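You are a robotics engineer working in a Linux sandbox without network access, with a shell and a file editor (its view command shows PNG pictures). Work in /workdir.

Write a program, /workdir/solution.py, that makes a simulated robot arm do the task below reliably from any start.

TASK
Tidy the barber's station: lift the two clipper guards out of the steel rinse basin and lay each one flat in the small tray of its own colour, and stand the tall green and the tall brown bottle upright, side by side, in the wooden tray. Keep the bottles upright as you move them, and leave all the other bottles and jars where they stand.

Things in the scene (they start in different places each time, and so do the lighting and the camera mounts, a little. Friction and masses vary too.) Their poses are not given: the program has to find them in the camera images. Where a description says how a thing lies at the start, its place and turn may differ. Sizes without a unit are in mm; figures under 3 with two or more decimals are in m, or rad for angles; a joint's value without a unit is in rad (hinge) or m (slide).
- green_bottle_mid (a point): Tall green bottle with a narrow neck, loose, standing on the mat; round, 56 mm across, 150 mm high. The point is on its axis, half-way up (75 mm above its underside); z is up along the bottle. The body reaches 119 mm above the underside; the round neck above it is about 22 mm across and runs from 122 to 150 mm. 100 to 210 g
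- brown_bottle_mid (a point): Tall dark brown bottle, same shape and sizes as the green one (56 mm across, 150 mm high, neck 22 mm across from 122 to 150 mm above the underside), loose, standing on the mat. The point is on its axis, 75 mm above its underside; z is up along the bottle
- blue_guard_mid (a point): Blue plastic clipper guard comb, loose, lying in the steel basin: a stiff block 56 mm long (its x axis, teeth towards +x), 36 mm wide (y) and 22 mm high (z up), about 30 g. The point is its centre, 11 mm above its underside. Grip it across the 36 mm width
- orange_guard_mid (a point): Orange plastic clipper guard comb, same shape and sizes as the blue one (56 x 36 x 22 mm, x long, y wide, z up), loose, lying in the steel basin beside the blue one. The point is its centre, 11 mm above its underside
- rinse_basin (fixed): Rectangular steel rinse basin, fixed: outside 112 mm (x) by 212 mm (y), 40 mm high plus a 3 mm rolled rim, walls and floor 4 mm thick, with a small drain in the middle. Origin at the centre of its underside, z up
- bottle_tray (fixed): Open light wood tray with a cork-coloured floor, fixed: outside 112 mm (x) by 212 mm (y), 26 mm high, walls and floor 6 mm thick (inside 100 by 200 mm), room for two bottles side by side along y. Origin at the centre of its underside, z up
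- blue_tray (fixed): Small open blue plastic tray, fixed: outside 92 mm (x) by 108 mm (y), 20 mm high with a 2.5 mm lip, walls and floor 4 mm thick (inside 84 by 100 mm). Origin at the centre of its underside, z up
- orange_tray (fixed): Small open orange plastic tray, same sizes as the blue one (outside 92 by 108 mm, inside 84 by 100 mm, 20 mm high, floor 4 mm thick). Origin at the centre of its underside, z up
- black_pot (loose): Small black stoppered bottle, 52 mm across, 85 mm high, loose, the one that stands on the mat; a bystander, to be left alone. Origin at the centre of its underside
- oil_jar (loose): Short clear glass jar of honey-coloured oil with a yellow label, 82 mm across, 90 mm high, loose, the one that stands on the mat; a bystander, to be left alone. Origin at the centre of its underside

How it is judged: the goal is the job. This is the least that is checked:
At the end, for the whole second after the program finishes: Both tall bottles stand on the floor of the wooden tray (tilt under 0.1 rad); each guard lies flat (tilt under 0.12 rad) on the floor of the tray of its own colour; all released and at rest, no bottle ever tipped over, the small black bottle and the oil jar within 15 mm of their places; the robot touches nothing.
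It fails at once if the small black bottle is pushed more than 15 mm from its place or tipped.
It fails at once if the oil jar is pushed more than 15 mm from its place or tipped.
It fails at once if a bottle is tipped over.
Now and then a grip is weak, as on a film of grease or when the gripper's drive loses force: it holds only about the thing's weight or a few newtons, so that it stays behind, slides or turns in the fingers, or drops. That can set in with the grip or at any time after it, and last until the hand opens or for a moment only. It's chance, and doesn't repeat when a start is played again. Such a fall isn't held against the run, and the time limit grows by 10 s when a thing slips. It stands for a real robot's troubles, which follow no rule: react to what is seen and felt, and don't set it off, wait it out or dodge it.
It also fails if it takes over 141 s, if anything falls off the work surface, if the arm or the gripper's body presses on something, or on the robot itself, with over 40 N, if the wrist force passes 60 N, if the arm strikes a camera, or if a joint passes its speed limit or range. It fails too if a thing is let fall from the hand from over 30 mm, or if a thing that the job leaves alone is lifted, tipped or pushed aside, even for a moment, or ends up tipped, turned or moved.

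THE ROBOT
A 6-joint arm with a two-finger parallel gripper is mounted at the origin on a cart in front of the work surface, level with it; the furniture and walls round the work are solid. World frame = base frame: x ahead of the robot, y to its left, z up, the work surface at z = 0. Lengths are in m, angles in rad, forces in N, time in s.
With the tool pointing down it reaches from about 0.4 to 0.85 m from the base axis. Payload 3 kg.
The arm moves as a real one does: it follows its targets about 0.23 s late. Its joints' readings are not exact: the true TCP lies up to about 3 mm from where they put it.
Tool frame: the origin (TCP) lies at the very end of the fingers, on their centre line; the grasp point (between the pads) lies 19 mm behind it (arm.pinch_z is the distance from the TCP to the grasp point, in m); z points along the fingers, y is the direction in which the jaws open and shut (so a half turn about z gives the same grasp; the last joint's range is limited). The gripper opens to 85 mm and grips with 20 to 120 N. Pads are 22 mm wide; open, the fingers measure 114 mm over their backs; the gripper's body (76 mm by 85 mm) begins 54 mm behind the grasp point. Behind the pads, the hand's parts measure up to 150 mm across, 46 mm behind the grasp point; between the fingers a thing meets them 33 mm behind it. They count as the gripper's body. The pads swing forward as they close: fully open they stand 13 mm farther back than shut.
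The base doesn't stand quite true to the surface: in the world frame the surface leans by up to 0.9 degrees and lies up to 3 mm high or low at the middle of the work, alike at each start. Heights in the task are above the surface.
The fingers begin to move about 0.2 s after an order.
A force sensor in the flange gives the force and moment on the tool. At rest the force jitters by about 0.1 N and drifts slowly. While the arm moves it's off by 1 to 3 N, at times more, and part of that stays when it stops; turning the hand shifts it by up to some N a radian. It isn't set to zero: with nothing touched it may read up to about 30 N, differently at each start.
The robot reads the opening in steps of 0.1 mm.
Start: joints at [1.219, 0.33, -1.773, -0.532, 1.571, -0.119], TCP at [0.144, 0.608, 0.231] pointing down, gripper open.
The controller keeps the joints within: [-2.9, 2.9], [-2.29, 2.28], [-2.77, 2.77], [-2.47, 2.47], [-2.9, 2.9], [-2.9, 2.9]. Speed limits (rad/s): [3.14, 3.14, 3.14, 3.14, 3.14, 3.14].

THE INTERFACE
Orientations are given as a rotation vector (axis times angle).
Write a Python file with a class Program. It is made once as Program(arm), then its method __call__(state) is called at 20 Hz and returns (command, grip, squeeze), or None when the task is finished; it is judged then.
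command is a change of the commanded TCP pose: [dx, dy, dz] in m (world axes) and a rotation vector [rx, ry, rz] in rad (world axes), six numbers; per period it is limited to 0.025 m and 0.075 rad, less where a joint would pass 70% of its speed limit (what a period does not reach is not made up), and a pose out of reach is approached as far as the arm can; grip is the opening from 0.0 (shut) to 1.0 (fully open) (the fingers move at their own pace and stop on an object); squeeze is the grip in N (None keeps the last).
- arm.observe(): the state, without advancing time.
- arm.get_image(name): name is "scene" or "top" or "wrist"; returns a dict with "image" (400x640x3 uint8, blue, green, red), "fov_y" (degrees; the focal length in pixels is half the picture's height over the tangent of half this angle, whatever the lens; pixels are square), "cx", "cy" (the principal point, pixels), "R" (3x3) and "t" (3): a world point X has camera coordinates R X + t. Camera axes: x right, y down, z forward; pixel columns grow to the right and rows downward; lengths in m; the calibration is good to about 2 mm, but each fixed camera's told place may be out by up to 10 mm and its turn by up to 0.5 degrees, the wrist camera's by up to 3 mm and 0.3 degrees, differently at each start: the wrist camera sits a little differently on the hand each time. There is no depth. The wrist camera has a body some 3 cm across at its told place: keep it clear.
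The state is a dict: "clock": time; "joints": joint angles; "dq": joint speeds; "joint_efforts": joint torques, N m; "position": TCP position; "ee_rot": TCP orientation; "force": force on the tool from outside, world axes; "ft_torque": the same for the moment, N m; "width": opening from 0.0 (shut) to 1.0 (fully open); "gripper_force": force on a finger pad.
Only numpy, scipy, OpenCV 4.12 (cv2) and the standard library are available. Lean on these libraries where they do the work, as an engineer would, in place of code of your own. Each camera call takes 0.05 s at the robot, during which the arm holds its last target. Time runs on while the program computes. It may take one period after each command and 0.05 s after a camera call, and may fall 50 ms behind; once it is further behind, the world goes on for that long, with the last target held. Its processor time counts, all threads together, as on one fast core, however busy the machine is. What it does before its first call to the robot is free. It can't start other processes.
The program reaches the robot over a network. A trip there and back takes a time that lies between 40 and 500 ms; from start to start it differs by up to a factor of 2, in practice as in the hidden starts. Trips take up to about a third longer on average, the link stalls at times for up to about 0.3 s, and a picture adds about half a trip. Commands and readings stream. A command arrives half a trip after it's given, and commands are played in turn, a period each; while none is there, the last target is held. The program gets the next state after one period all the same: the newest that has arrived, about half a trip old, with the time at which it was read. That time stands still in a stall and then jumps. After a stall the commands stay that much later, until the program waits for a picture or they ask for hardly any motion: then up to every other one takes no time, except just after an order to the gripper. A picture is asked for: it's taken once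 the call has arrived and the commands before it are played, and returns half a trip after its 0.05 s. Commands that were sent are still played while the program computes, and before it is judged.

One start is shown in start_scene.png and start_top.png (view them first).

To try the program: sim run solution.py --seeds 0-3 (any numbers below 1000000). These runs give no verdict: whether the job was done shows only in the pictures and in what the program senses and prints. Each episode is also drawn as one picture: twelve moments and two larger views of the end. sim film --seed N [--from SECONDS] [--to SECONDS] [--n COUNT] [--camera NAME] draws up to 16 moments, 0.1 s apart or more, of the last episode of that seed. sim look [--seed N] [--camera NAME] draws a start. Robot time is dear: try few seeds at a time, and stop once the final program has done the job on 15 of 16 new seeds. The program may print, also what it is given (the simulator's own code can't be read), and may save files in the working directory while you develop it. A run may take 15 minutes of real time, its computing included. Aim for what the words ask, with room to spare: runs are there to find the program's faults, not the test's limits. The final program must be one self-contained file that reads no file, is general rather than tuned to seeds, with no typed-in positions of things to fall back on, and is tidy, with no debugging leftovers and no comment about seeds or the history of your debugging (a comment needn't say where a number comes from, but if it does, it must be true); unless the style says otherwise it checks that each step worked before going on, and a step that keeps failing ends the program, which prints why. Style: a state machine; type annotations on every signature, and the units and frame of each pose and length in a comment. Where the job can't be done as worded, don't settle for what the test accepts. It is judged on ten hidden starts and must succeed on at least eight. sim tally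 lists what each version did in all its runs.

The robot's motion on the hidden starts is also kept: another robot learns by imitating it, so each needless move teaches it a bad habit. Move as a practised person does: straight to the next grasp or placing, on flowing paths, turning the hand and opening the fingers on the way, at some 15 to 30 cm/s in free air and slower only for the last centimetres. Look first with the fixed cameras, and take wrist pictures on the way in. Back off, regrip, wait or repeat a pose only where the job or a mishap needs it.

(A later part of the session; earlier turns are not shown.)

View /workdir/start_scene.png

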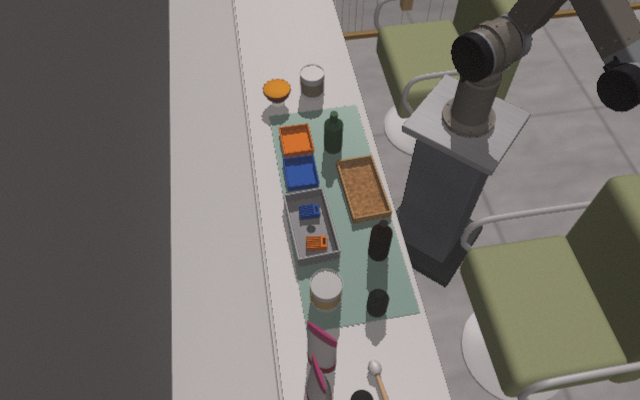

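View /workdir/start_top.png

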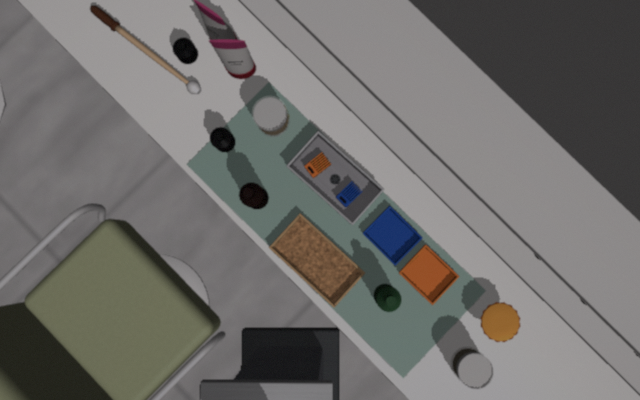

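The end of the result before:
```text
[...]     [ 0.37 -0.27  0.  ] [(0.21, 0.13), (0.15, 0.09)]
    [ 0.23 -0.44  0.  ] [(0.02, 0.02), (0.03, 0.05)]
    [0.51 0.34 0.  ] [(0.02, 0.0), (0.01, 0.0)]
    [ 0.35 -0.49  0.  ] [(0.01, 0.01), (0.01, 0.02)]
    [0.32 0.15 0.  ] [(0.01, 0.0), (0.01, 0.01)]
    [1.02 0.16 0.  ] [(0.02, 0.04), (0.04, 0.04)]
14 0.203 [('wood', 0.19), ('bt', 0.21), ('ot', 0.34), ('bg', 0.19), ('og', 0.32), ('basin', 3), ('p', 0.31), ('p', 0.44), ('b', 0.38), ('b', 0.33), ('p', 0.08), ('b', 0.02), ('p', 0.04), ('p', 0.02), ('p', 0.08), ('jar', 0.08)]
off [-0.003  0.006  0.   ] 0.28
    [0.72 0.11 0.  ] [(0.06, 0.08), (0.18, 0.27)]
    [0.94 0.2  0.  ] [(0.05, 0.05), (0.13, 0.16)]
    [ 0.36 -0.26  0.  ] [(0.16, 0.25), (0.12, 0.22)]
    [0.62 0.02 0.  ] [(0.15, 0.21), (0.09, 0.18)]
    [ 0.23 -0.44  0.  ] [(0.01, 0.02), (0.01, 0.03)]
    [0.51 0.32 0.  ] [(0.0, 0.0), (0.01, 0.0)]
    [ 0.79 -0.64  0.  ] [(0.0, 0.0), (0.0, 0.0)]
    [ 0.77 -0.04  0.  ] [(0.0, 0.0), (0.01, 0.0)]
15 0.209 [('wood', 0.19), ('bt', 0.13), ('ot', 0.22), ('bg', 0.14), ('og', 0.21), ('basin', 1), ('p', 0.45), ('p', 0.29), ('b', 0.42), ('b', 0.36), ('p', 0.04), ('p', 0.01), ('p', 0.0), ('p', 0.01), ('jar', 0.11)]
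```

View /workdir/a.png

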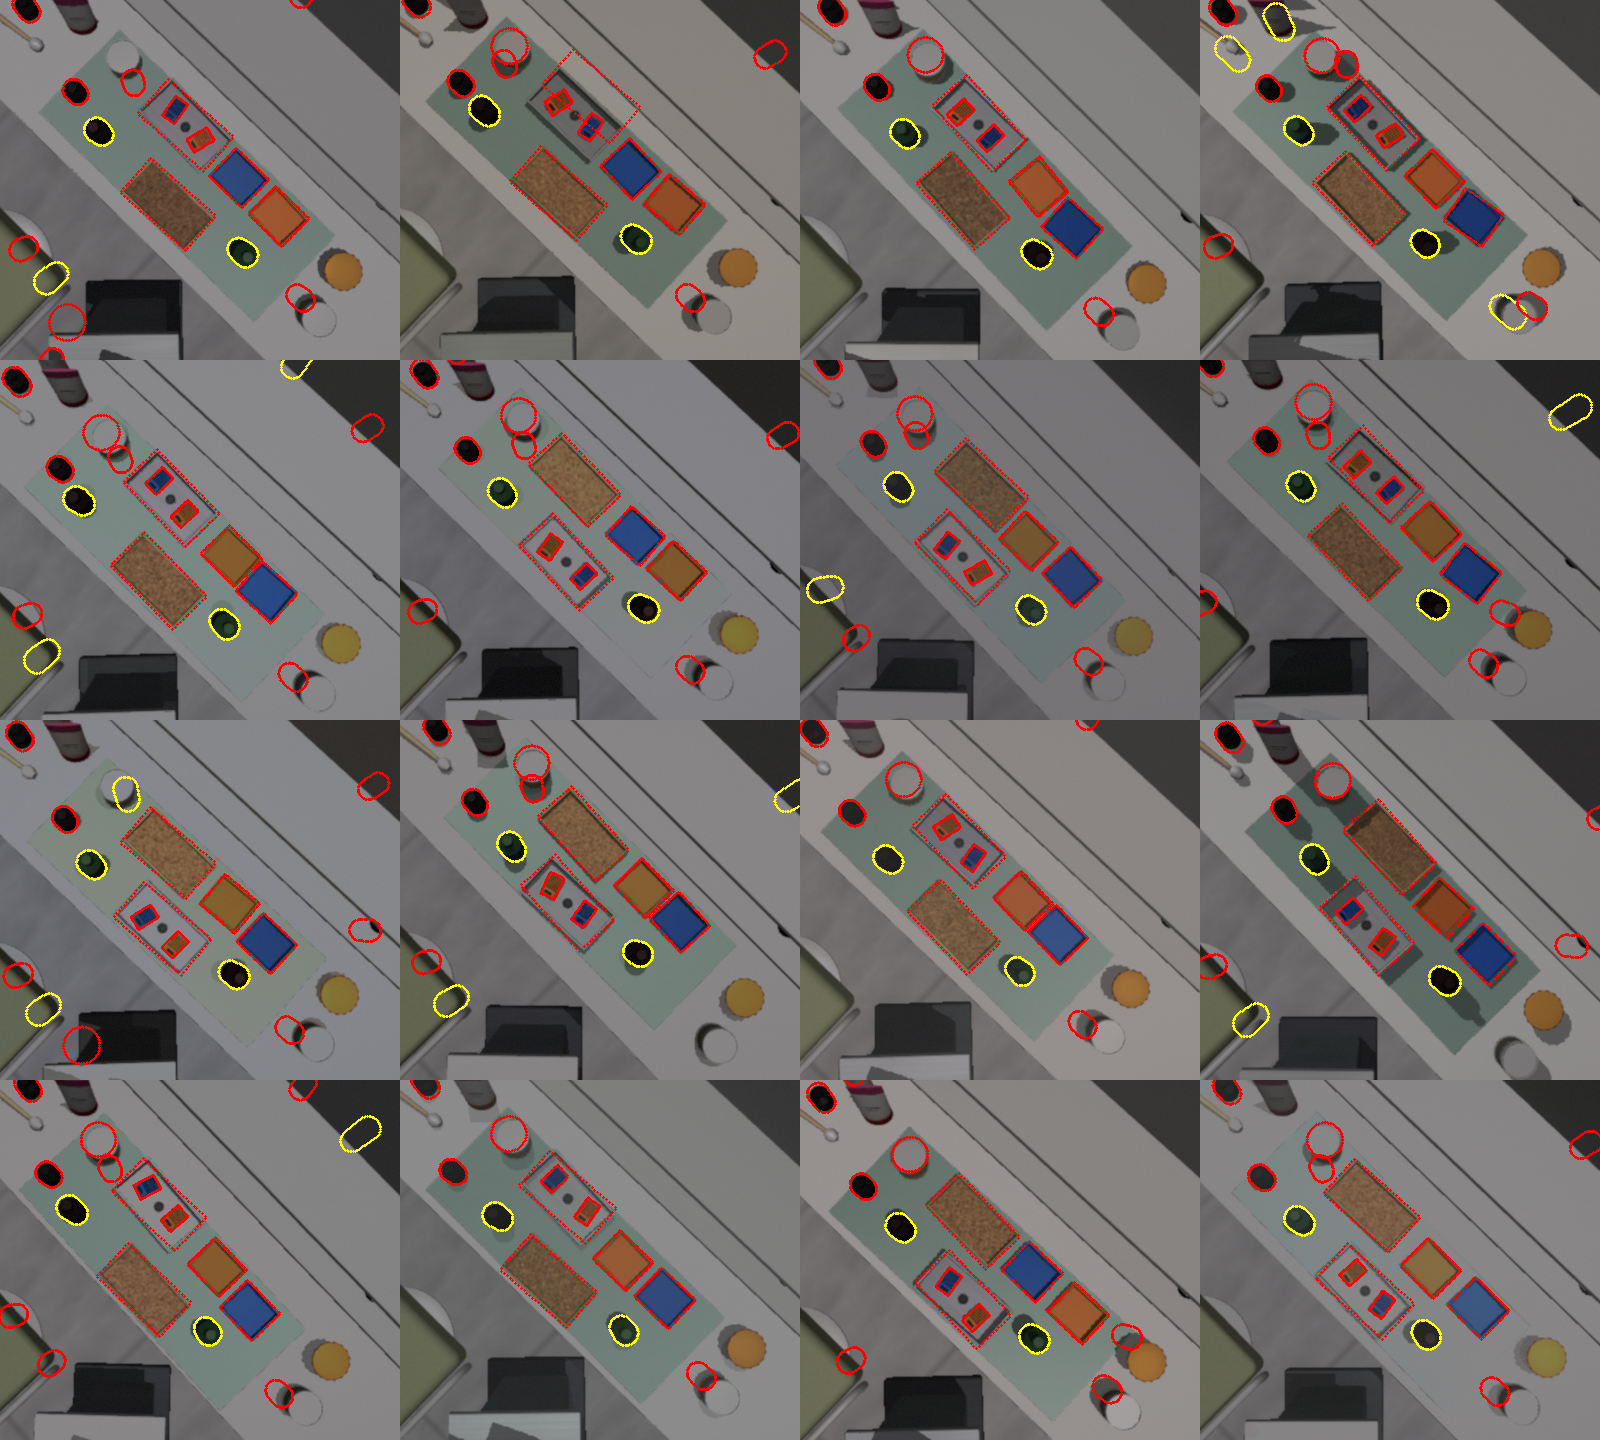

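```bash
cd /workdir; cat > mot.py <<'E'


# ------------------------------------------------------------------ motion
# A hand pose is [x, y, z, yaw, lean]: the TCP (m, world frame), the heading of the tool's
# x axis (rad from world x) and the angle (rad) by which the fingers point out along that heading.

PERIOD = 0.05         # s
ACCELERATION = 0.7    # m/s^2, along and across the path
POSE_SCALE = np.array([1, 1, 1, 0.22, 0.3])  # m per m and m per rad: how turns count as path length


def hand_rotation(pose: Array) -> Rotation:
    """Tool frame to world frame."""
    return Rotation.from_euler("ZYX", [pose[3], -pose[4], np.pi])


def hand_pose(position: Array, yaw: float, lean: float) -> Array:
    return np.array([*position, yaw, lean])


def raised(pose: Array, height: float) -> Array:
    """The hand pose moved up by height (m)."""
    return pose + [0, 0, height, 0, 0]


@dataclass
class Waypoint:
    pose: Array         # hand pose
    speed: float        # m/s, on the way to it
    blend: float = 0.0  # m, how far from it the path starts to round the corner


def rounded_path(start: Array, waypoints: list[Waypoint]) -> tuple[Array, Array]:
    """Closely spaced hand poses from start through the waypoints, and the speed limit (m/s) at each."""
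    corners = [start * POSE_SCALE] + [w.pose * POSE_SCALE for w in waypoints]
    points, limits = [corners[0][None]], [np.array([waypoints[0].speed])]

    def add(a: Array, via: Array, b: Array, speed_a: float, speed_b: float) -> None:
        length = np.linalg.norm(via - a) + np.linalg.norm(b - via)
        if length > 1e-5:
            u = np.linspace(0, 1, int(length / 0.002) + 3)[1:, None]
            points.append((1 - u) ** 2 * a + 2 * u * (1 - u) * via + u ** 2 * b)
            limits.append(speed_a + u[:, 0] * (speed_b - speed_a))

    for i, waypoint in enumerate(waypoints, 1):
        here, corner = points[-1][-1], corners[i]
        if i == len(waypoints):
            add(here, (here + corner) / 2, corner, waypoint.speed, waypoint.speed)
            break
        back, ahead = here - corner, corners[i + 1] - corner
        share = 0.5 if i + 1 < len(waypoints) and waypoints[i].blend else 0.95
        entry = corner + back * min(1.0, waypoint.blend / (np.linalg.norm(back) + 1e-9))
        leave = corner + ahead * min(share, waypoint.blend / (np.linalg.norm(ahead) + 1e-9))
        add(here, (here + entry) / 2, entry, waypoint.speed, waypoint.speed)
        add(entry, corner, leave, waypoint.speed, waypoints[i].speed)
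    return np.vstack(points) / POSE_SCALE, np.concatenate(limits)


def timed_path(start: Array, waypoints: list[Waypoint], start_speed: float = 0.0,
               end_speed: float = 0.0) -> Array:
    """Hand poses, one a period, along the rounded path within the speed and acceleration limits."""
    poses, speeds = rounded_path(start, waypoints)
    if len(poses) < 3:
        return waypoints[-1].pose[None]
    steps = np.diff(poses * POSE_SCALE, axis=0)
    lengths = np.linalg.norm(steps, axis=1) + 1e-9
    bend = np.linalg.norm(np.diff(steps / lengths[:, None], axis=0), axis=1) / lengths[1:]  # 1/m
    speeds[1:-1] = np.minimum(speeds[1:-1], np.sqrt(2 * ACCELERATION / (bend + 1e-6)))
    speeds[0], speeds[-1] = min(speeds[0], start_speed), min(speeds[-1], end_speed)
    gain = 2 * ACCELERATION * np.concatenate([[0], np.cumsum(lengths)])
    squares = np.minimum(np.minimum.accumulate(speeds ** 2 - gain) + gain,
                         np.minimum.accumulate((speeds ** 2 + gain)[::-1])[::-1] - gain)
    speeds = np.sqrt(np.maximum(squares, 0))
    times = np.concatenate([[0], np.cumsum(2 * lengths / (speeds[1:] + speeds[:-1] + 1e-9))])
    ticks = np.linspace(0, times[-1], int(np.ceil(times[-1] / PERIOD)) + 1)[1:]
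    return np.column_stack([np.interp(ticks, times, column) for column in poses.T])
E
sed -n '/^def survey/,/^def draw/p' t1.py | grep -v "print(\|^def draw" > sv.txt
cat vis.py mot.py sv.txt - > explore.py <<'E'
import pickle,os
class Program:
    def __init__(s,arm): s.arm=arm; s.g=s.run(); s.log=[]; s.pics=[]; s.grip=1.0
    def __call__(s,st):
        s.st=st
        try: p=next(s.g)
        except StopIteration:
            k=len([f for f in os.listdir('d') if f.startswith('e')])
            pickle.dump((s.log,s.pics,[(t.name,t.position,t.yaw) for t in s.th]),open(f'd/e{k}.pk','wb')); return None
        R=hand_rotation(p); c=np.r_[p[:3]-s.pose[:3],(R*s.R.inv()).as_rotvec()]; s.pose=p; s.R=R
        s.log.append((st,p,s.grip)); return c,s.grip,40
    def go(s,*w,**k): yield from timed_path(s.pose,list(w),**k)
    def hold(s,n):
        for i in range(n): yield s.pose
    def shot(s,tag):
        t=s.st['clock']; im=s.arm.get_image('wrist'); s.pics.append((tag,im,s.arm.observe(),t))
    def look(s,tag,*w):
        yield from s.go(*w,end_speed=.1); s.shot(tag+'m'); yield from s.hold(10); s.shot(tag+'s')
    def touch(s,xy,yaw):
        p=hand_pose([*xy[:2],.19],yaw,0); s.grip=0
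        yield from s.go(Waypoint(p,.25,.04),Waypoint(raised(p,-.168),.2)); yield from s.hold(8)
        f0=s.st['force'][2]
        while s.st['force'][2]-f0<2.5 and s.pose[2]>-.015: yield raised(s.pose,-.0005)
        print('touch',s.st['position'].round(4),s.pose[2])
        yield from s.hold(4); print(s.st['force'][2]-f0,s.st['position'][2],s.pose[2])
        yield from s.go(Waypoint(p,.25))
    def run(s):
        s.R=Rotation.from_rotvec(s.st['ee_rot']); x=s.R.apply([1,0,0]); s.pose=hand_pose(s.st['position'],np.arctan2(x[1],x[0]),0)
        top,sc=Picture(s.arm.get_image('top')),Picture(s.arm.get_image('scene'))
        r=survey(top,sc); T={t.name:t for t,_ in r}; B=sorted([t for t,q in r if t.name=='b' and q>.2],key=lambda t:-t.position[0]); s.th=[t for t,_ in r[:6]]+B
        out=-np.pi/4; s.grip=.62
        yield from s.look('A',Waypoint(hand_pose(B[0].position+[0,0,.20],.3,0),.28))
        yield from s.look('A2',Waypoint(hand_pose(B[0].position+[0,0,.17],.3,0),.28))
        yield from s.look('W',Waypoint(hand_pose(T['wood'].position+[0,0,.19],.1,0),.28))
        g=(T['bg'].position+T['og'].position)/2
        yield from s.look('G',Waypoint(hand_pose(g+[0,0,.18],out,.21),.28))
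        yield from s.look('G2',Waypoint(hand_pose(g+[0,0,.09],out,.21),.2))
        yield from s.look('T',Waypoint(hand_pose(g+[0,0,.18],out,.21),.28,.04),Waypoint(hand_pose(T['bt'].position+[0,0,.18],out,.21),.28))
        yield from s.look('B',Waypoint(hand_pose(B[1].position+[0,0,.20],-.3,0),.28))
        if s.TOUCH:
            for n in ('bt','ot','wood'):
                print(n); yield from s.touch(T[n].position,.1)
            print('basin'); yield from s.touch(g,.1)
    TOUCH=True
E
sim run explore.py --seeds 6
```

```text
seed 6: stopped at 18.92 s: the force at the wrist passed 60 N (18.92 s, 0.19 s of it while the program computed)
  peaks (forces smoothed over 0.04 s; joint_speed as a share of its limit): {'wrist_N': 61.27, 'joint_speed': 0.3}
  printed:
    bt
    touch [ 0.4369 -0.4137  0.0111] 0.00799999999999998
seed 6 drawn, picture: /workdir/pics/film_17_6.png
1 run
```

View /workdir/pics/film_17_6.png

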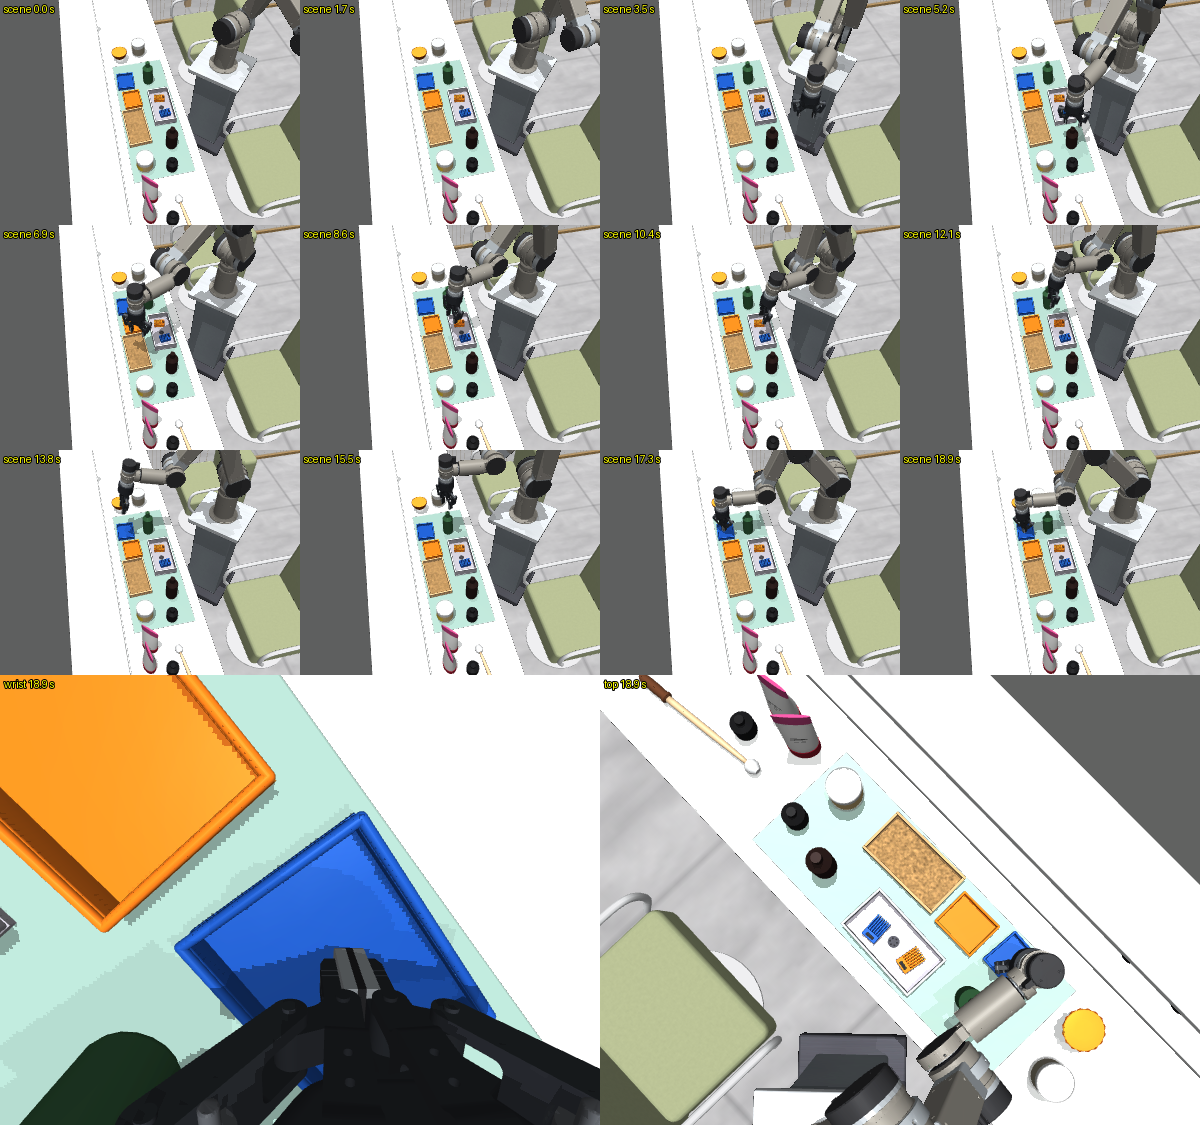

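```bash
cd /workdir; python3 - <<'E'
s=open('explore.py').read()
a=s.index("        while s.st['force'][2]-f0"); b=s.index("        yield from s.go(Waypoint(p,.25))")
s=s[:a]+'''        while s.st['force'][2]-f0<1.0 and s.pose[2]>-.015: yield raised(s.pose,-.00015)
        print('touch',s.st['position'].round(4),s.pose[2],s.st['force'][2]-f0)
        yield raised(s.pose,.003)
'''+s[b:]
s=s.replace("raised(p,-.168)","raised(p,-.172)").replace("('bt','ot','wood')","('bt','wood')")
s=s.replace("            print('basin'); yield from s.touch(g,.1)","            print('basin'); yield from s.touch(T['basin'].position+[.02,-.02,0],-.78)\n            print('mat'); yield from s.touch([.60,-.0]+0*g[:2]+[.10,-.02],.1) if 0 else s.touch(B[0].position+[.06,-.045,0],.8)\n            print('mat'); yield from s.touch(B[1].position+[-.07,-.06,0],-.7)")
open('explore.py','w').write(s)
E
sim run explore.py --seeds 6; cat > t2.py <<'E'
import pickle,cv2,numpy as np,sys
log,pics,th=pickle.load(open(f'd/e{sys.argv[1]}.pk','rb'))
ims=[p[1]['image'] for p in pics if p[0][-1]=='s']+[pics[0][1]['image'],pics[6][1]['image']]
cv2.imwrite('a.png',np.vstack([np.hstack(ims[i:i+3]) for i in (0,3,6)]))
for p in pics: print(p[0],round(p[3],2),round(p[2]['clock'],2),(-p[1]['R'].T@p[1]['t']).round(4),p[2]['position'].round(4))
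import matplotlib; matplotlib.use('Agg'); import matplotlib.pyplot as plt
f,a=plt.subplots(4,figsize=(18,12)); t=[l[0]['clock'] for l in log]
a[0].plot(t,[l[0]['position'] for l in log]);a[0].plot(t,[l[1][:3] for l in log],':')
a[1].plot(t,[l[0]['force'] for l in log]);a[2].plot(t,[l[0]['width'] for l in log]);a[2].plot(t,[l[2] for l in log]);a[3].plot(t,[l[0]['joints'] for l in log]);plt.savefig('b.png')
E
python3 t2.py 0
```

```text
seed 6: ran (47.0 s, 0.07 s of it while the program computed)
  peaks (forces smoothed over 0.04 s; joint_speed as a share of its limit): {'wrist_N': 42.31, 'joint_speed': 0.35}
  printed:
    bt
    touch [ 0.4376 -0.4145  0.0163] 0.015 1.0089217215197663
    wood
    touch [ 0.6613 -0.1851  0.0166] 0.01515 1.1630836774457154
    basin
    touch [ 0.5014 -0.1634  0.0088] 0.007349999999999961 1.4246181207224773
    mat
    touch [ 0.7036 -0.0332  0.0195] 0.017250000000000012 1.2487261647553363
    mat
    touch [ 0.2913 -0.3685  0.0076] 0.005699999999999961 1.0177861303201536
seed 6 drawn, picture: /workdir/pics/film_18_6.png
1 run
Am 3.53 3.88 [0.6823 0.0916 0.3499] [0.6261 0.0322 0.2052]
As 4.38 4.51 [0.7124 0.0564 0.3444] [0.6431 0.0126 0.2007]
A2m 4.86 5.0 [0.7144 0.0559 0.3383] [0.6448 0.0123 0.1863]
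A2s 5.5 5.62 [0.7129 0.0561 0.3144] [0.6433 0.0124 0.1707]
Wm 6.67 6.8 [ 0.7334 -0.1154  0.3292] [ 0.6589 -0.1617  0.1873]
Ws 7.3 7.42 [ 0.738  -0.1563  0.334 ] [ 0.6612 -0.1854  0.1905]
Gm 8.72 8.86 [ 0.56   -0.1654  0.3344] [ 0.4941 -0.1474  0.1789]
Gs 9.35 9.49 [ 0.5241 -0.1636  0.3372] [ 0.4754 -0.144   0.1804]
G2m 10.13 10.27 [ 0.5249 -0.1626  0.2856] [ 0.4772 -0.1441  0.1159]
G2s 10.77 10.91 [ 0.5241 -0.1622  0.2482] [ 0.4755 -0.1434  0.091 ]
Tm 12.51 12.78 [ 0.4925 -0.3951  0.3374] [ 0.4418 -0.3884  0.1805]
Ts 13.28 13.41 [ 0.4865 -0.4331  0.3375] [ 0.4378 -0.4144  0.1806]
Bm 14.36 14.49 [ 0.4525 -0.347   0.3444] [ 0.3721 -0.3276  0.1986]
Bs 14.99 15.12 [ 0.4433 -0.3124  0.3442] [ 0.3614 -0.3087  0.2006]
Traceback (most recent call last):
  File "/workdir/t2.py", line 6, in <module>
    import matplotlib; matplotlib.use('Agg'); import matplotlib.pyplot as plt
    ^^^^^^^^^^^^^^^^^
ModuleNotFoundError: No module named 'matplotlib'
```

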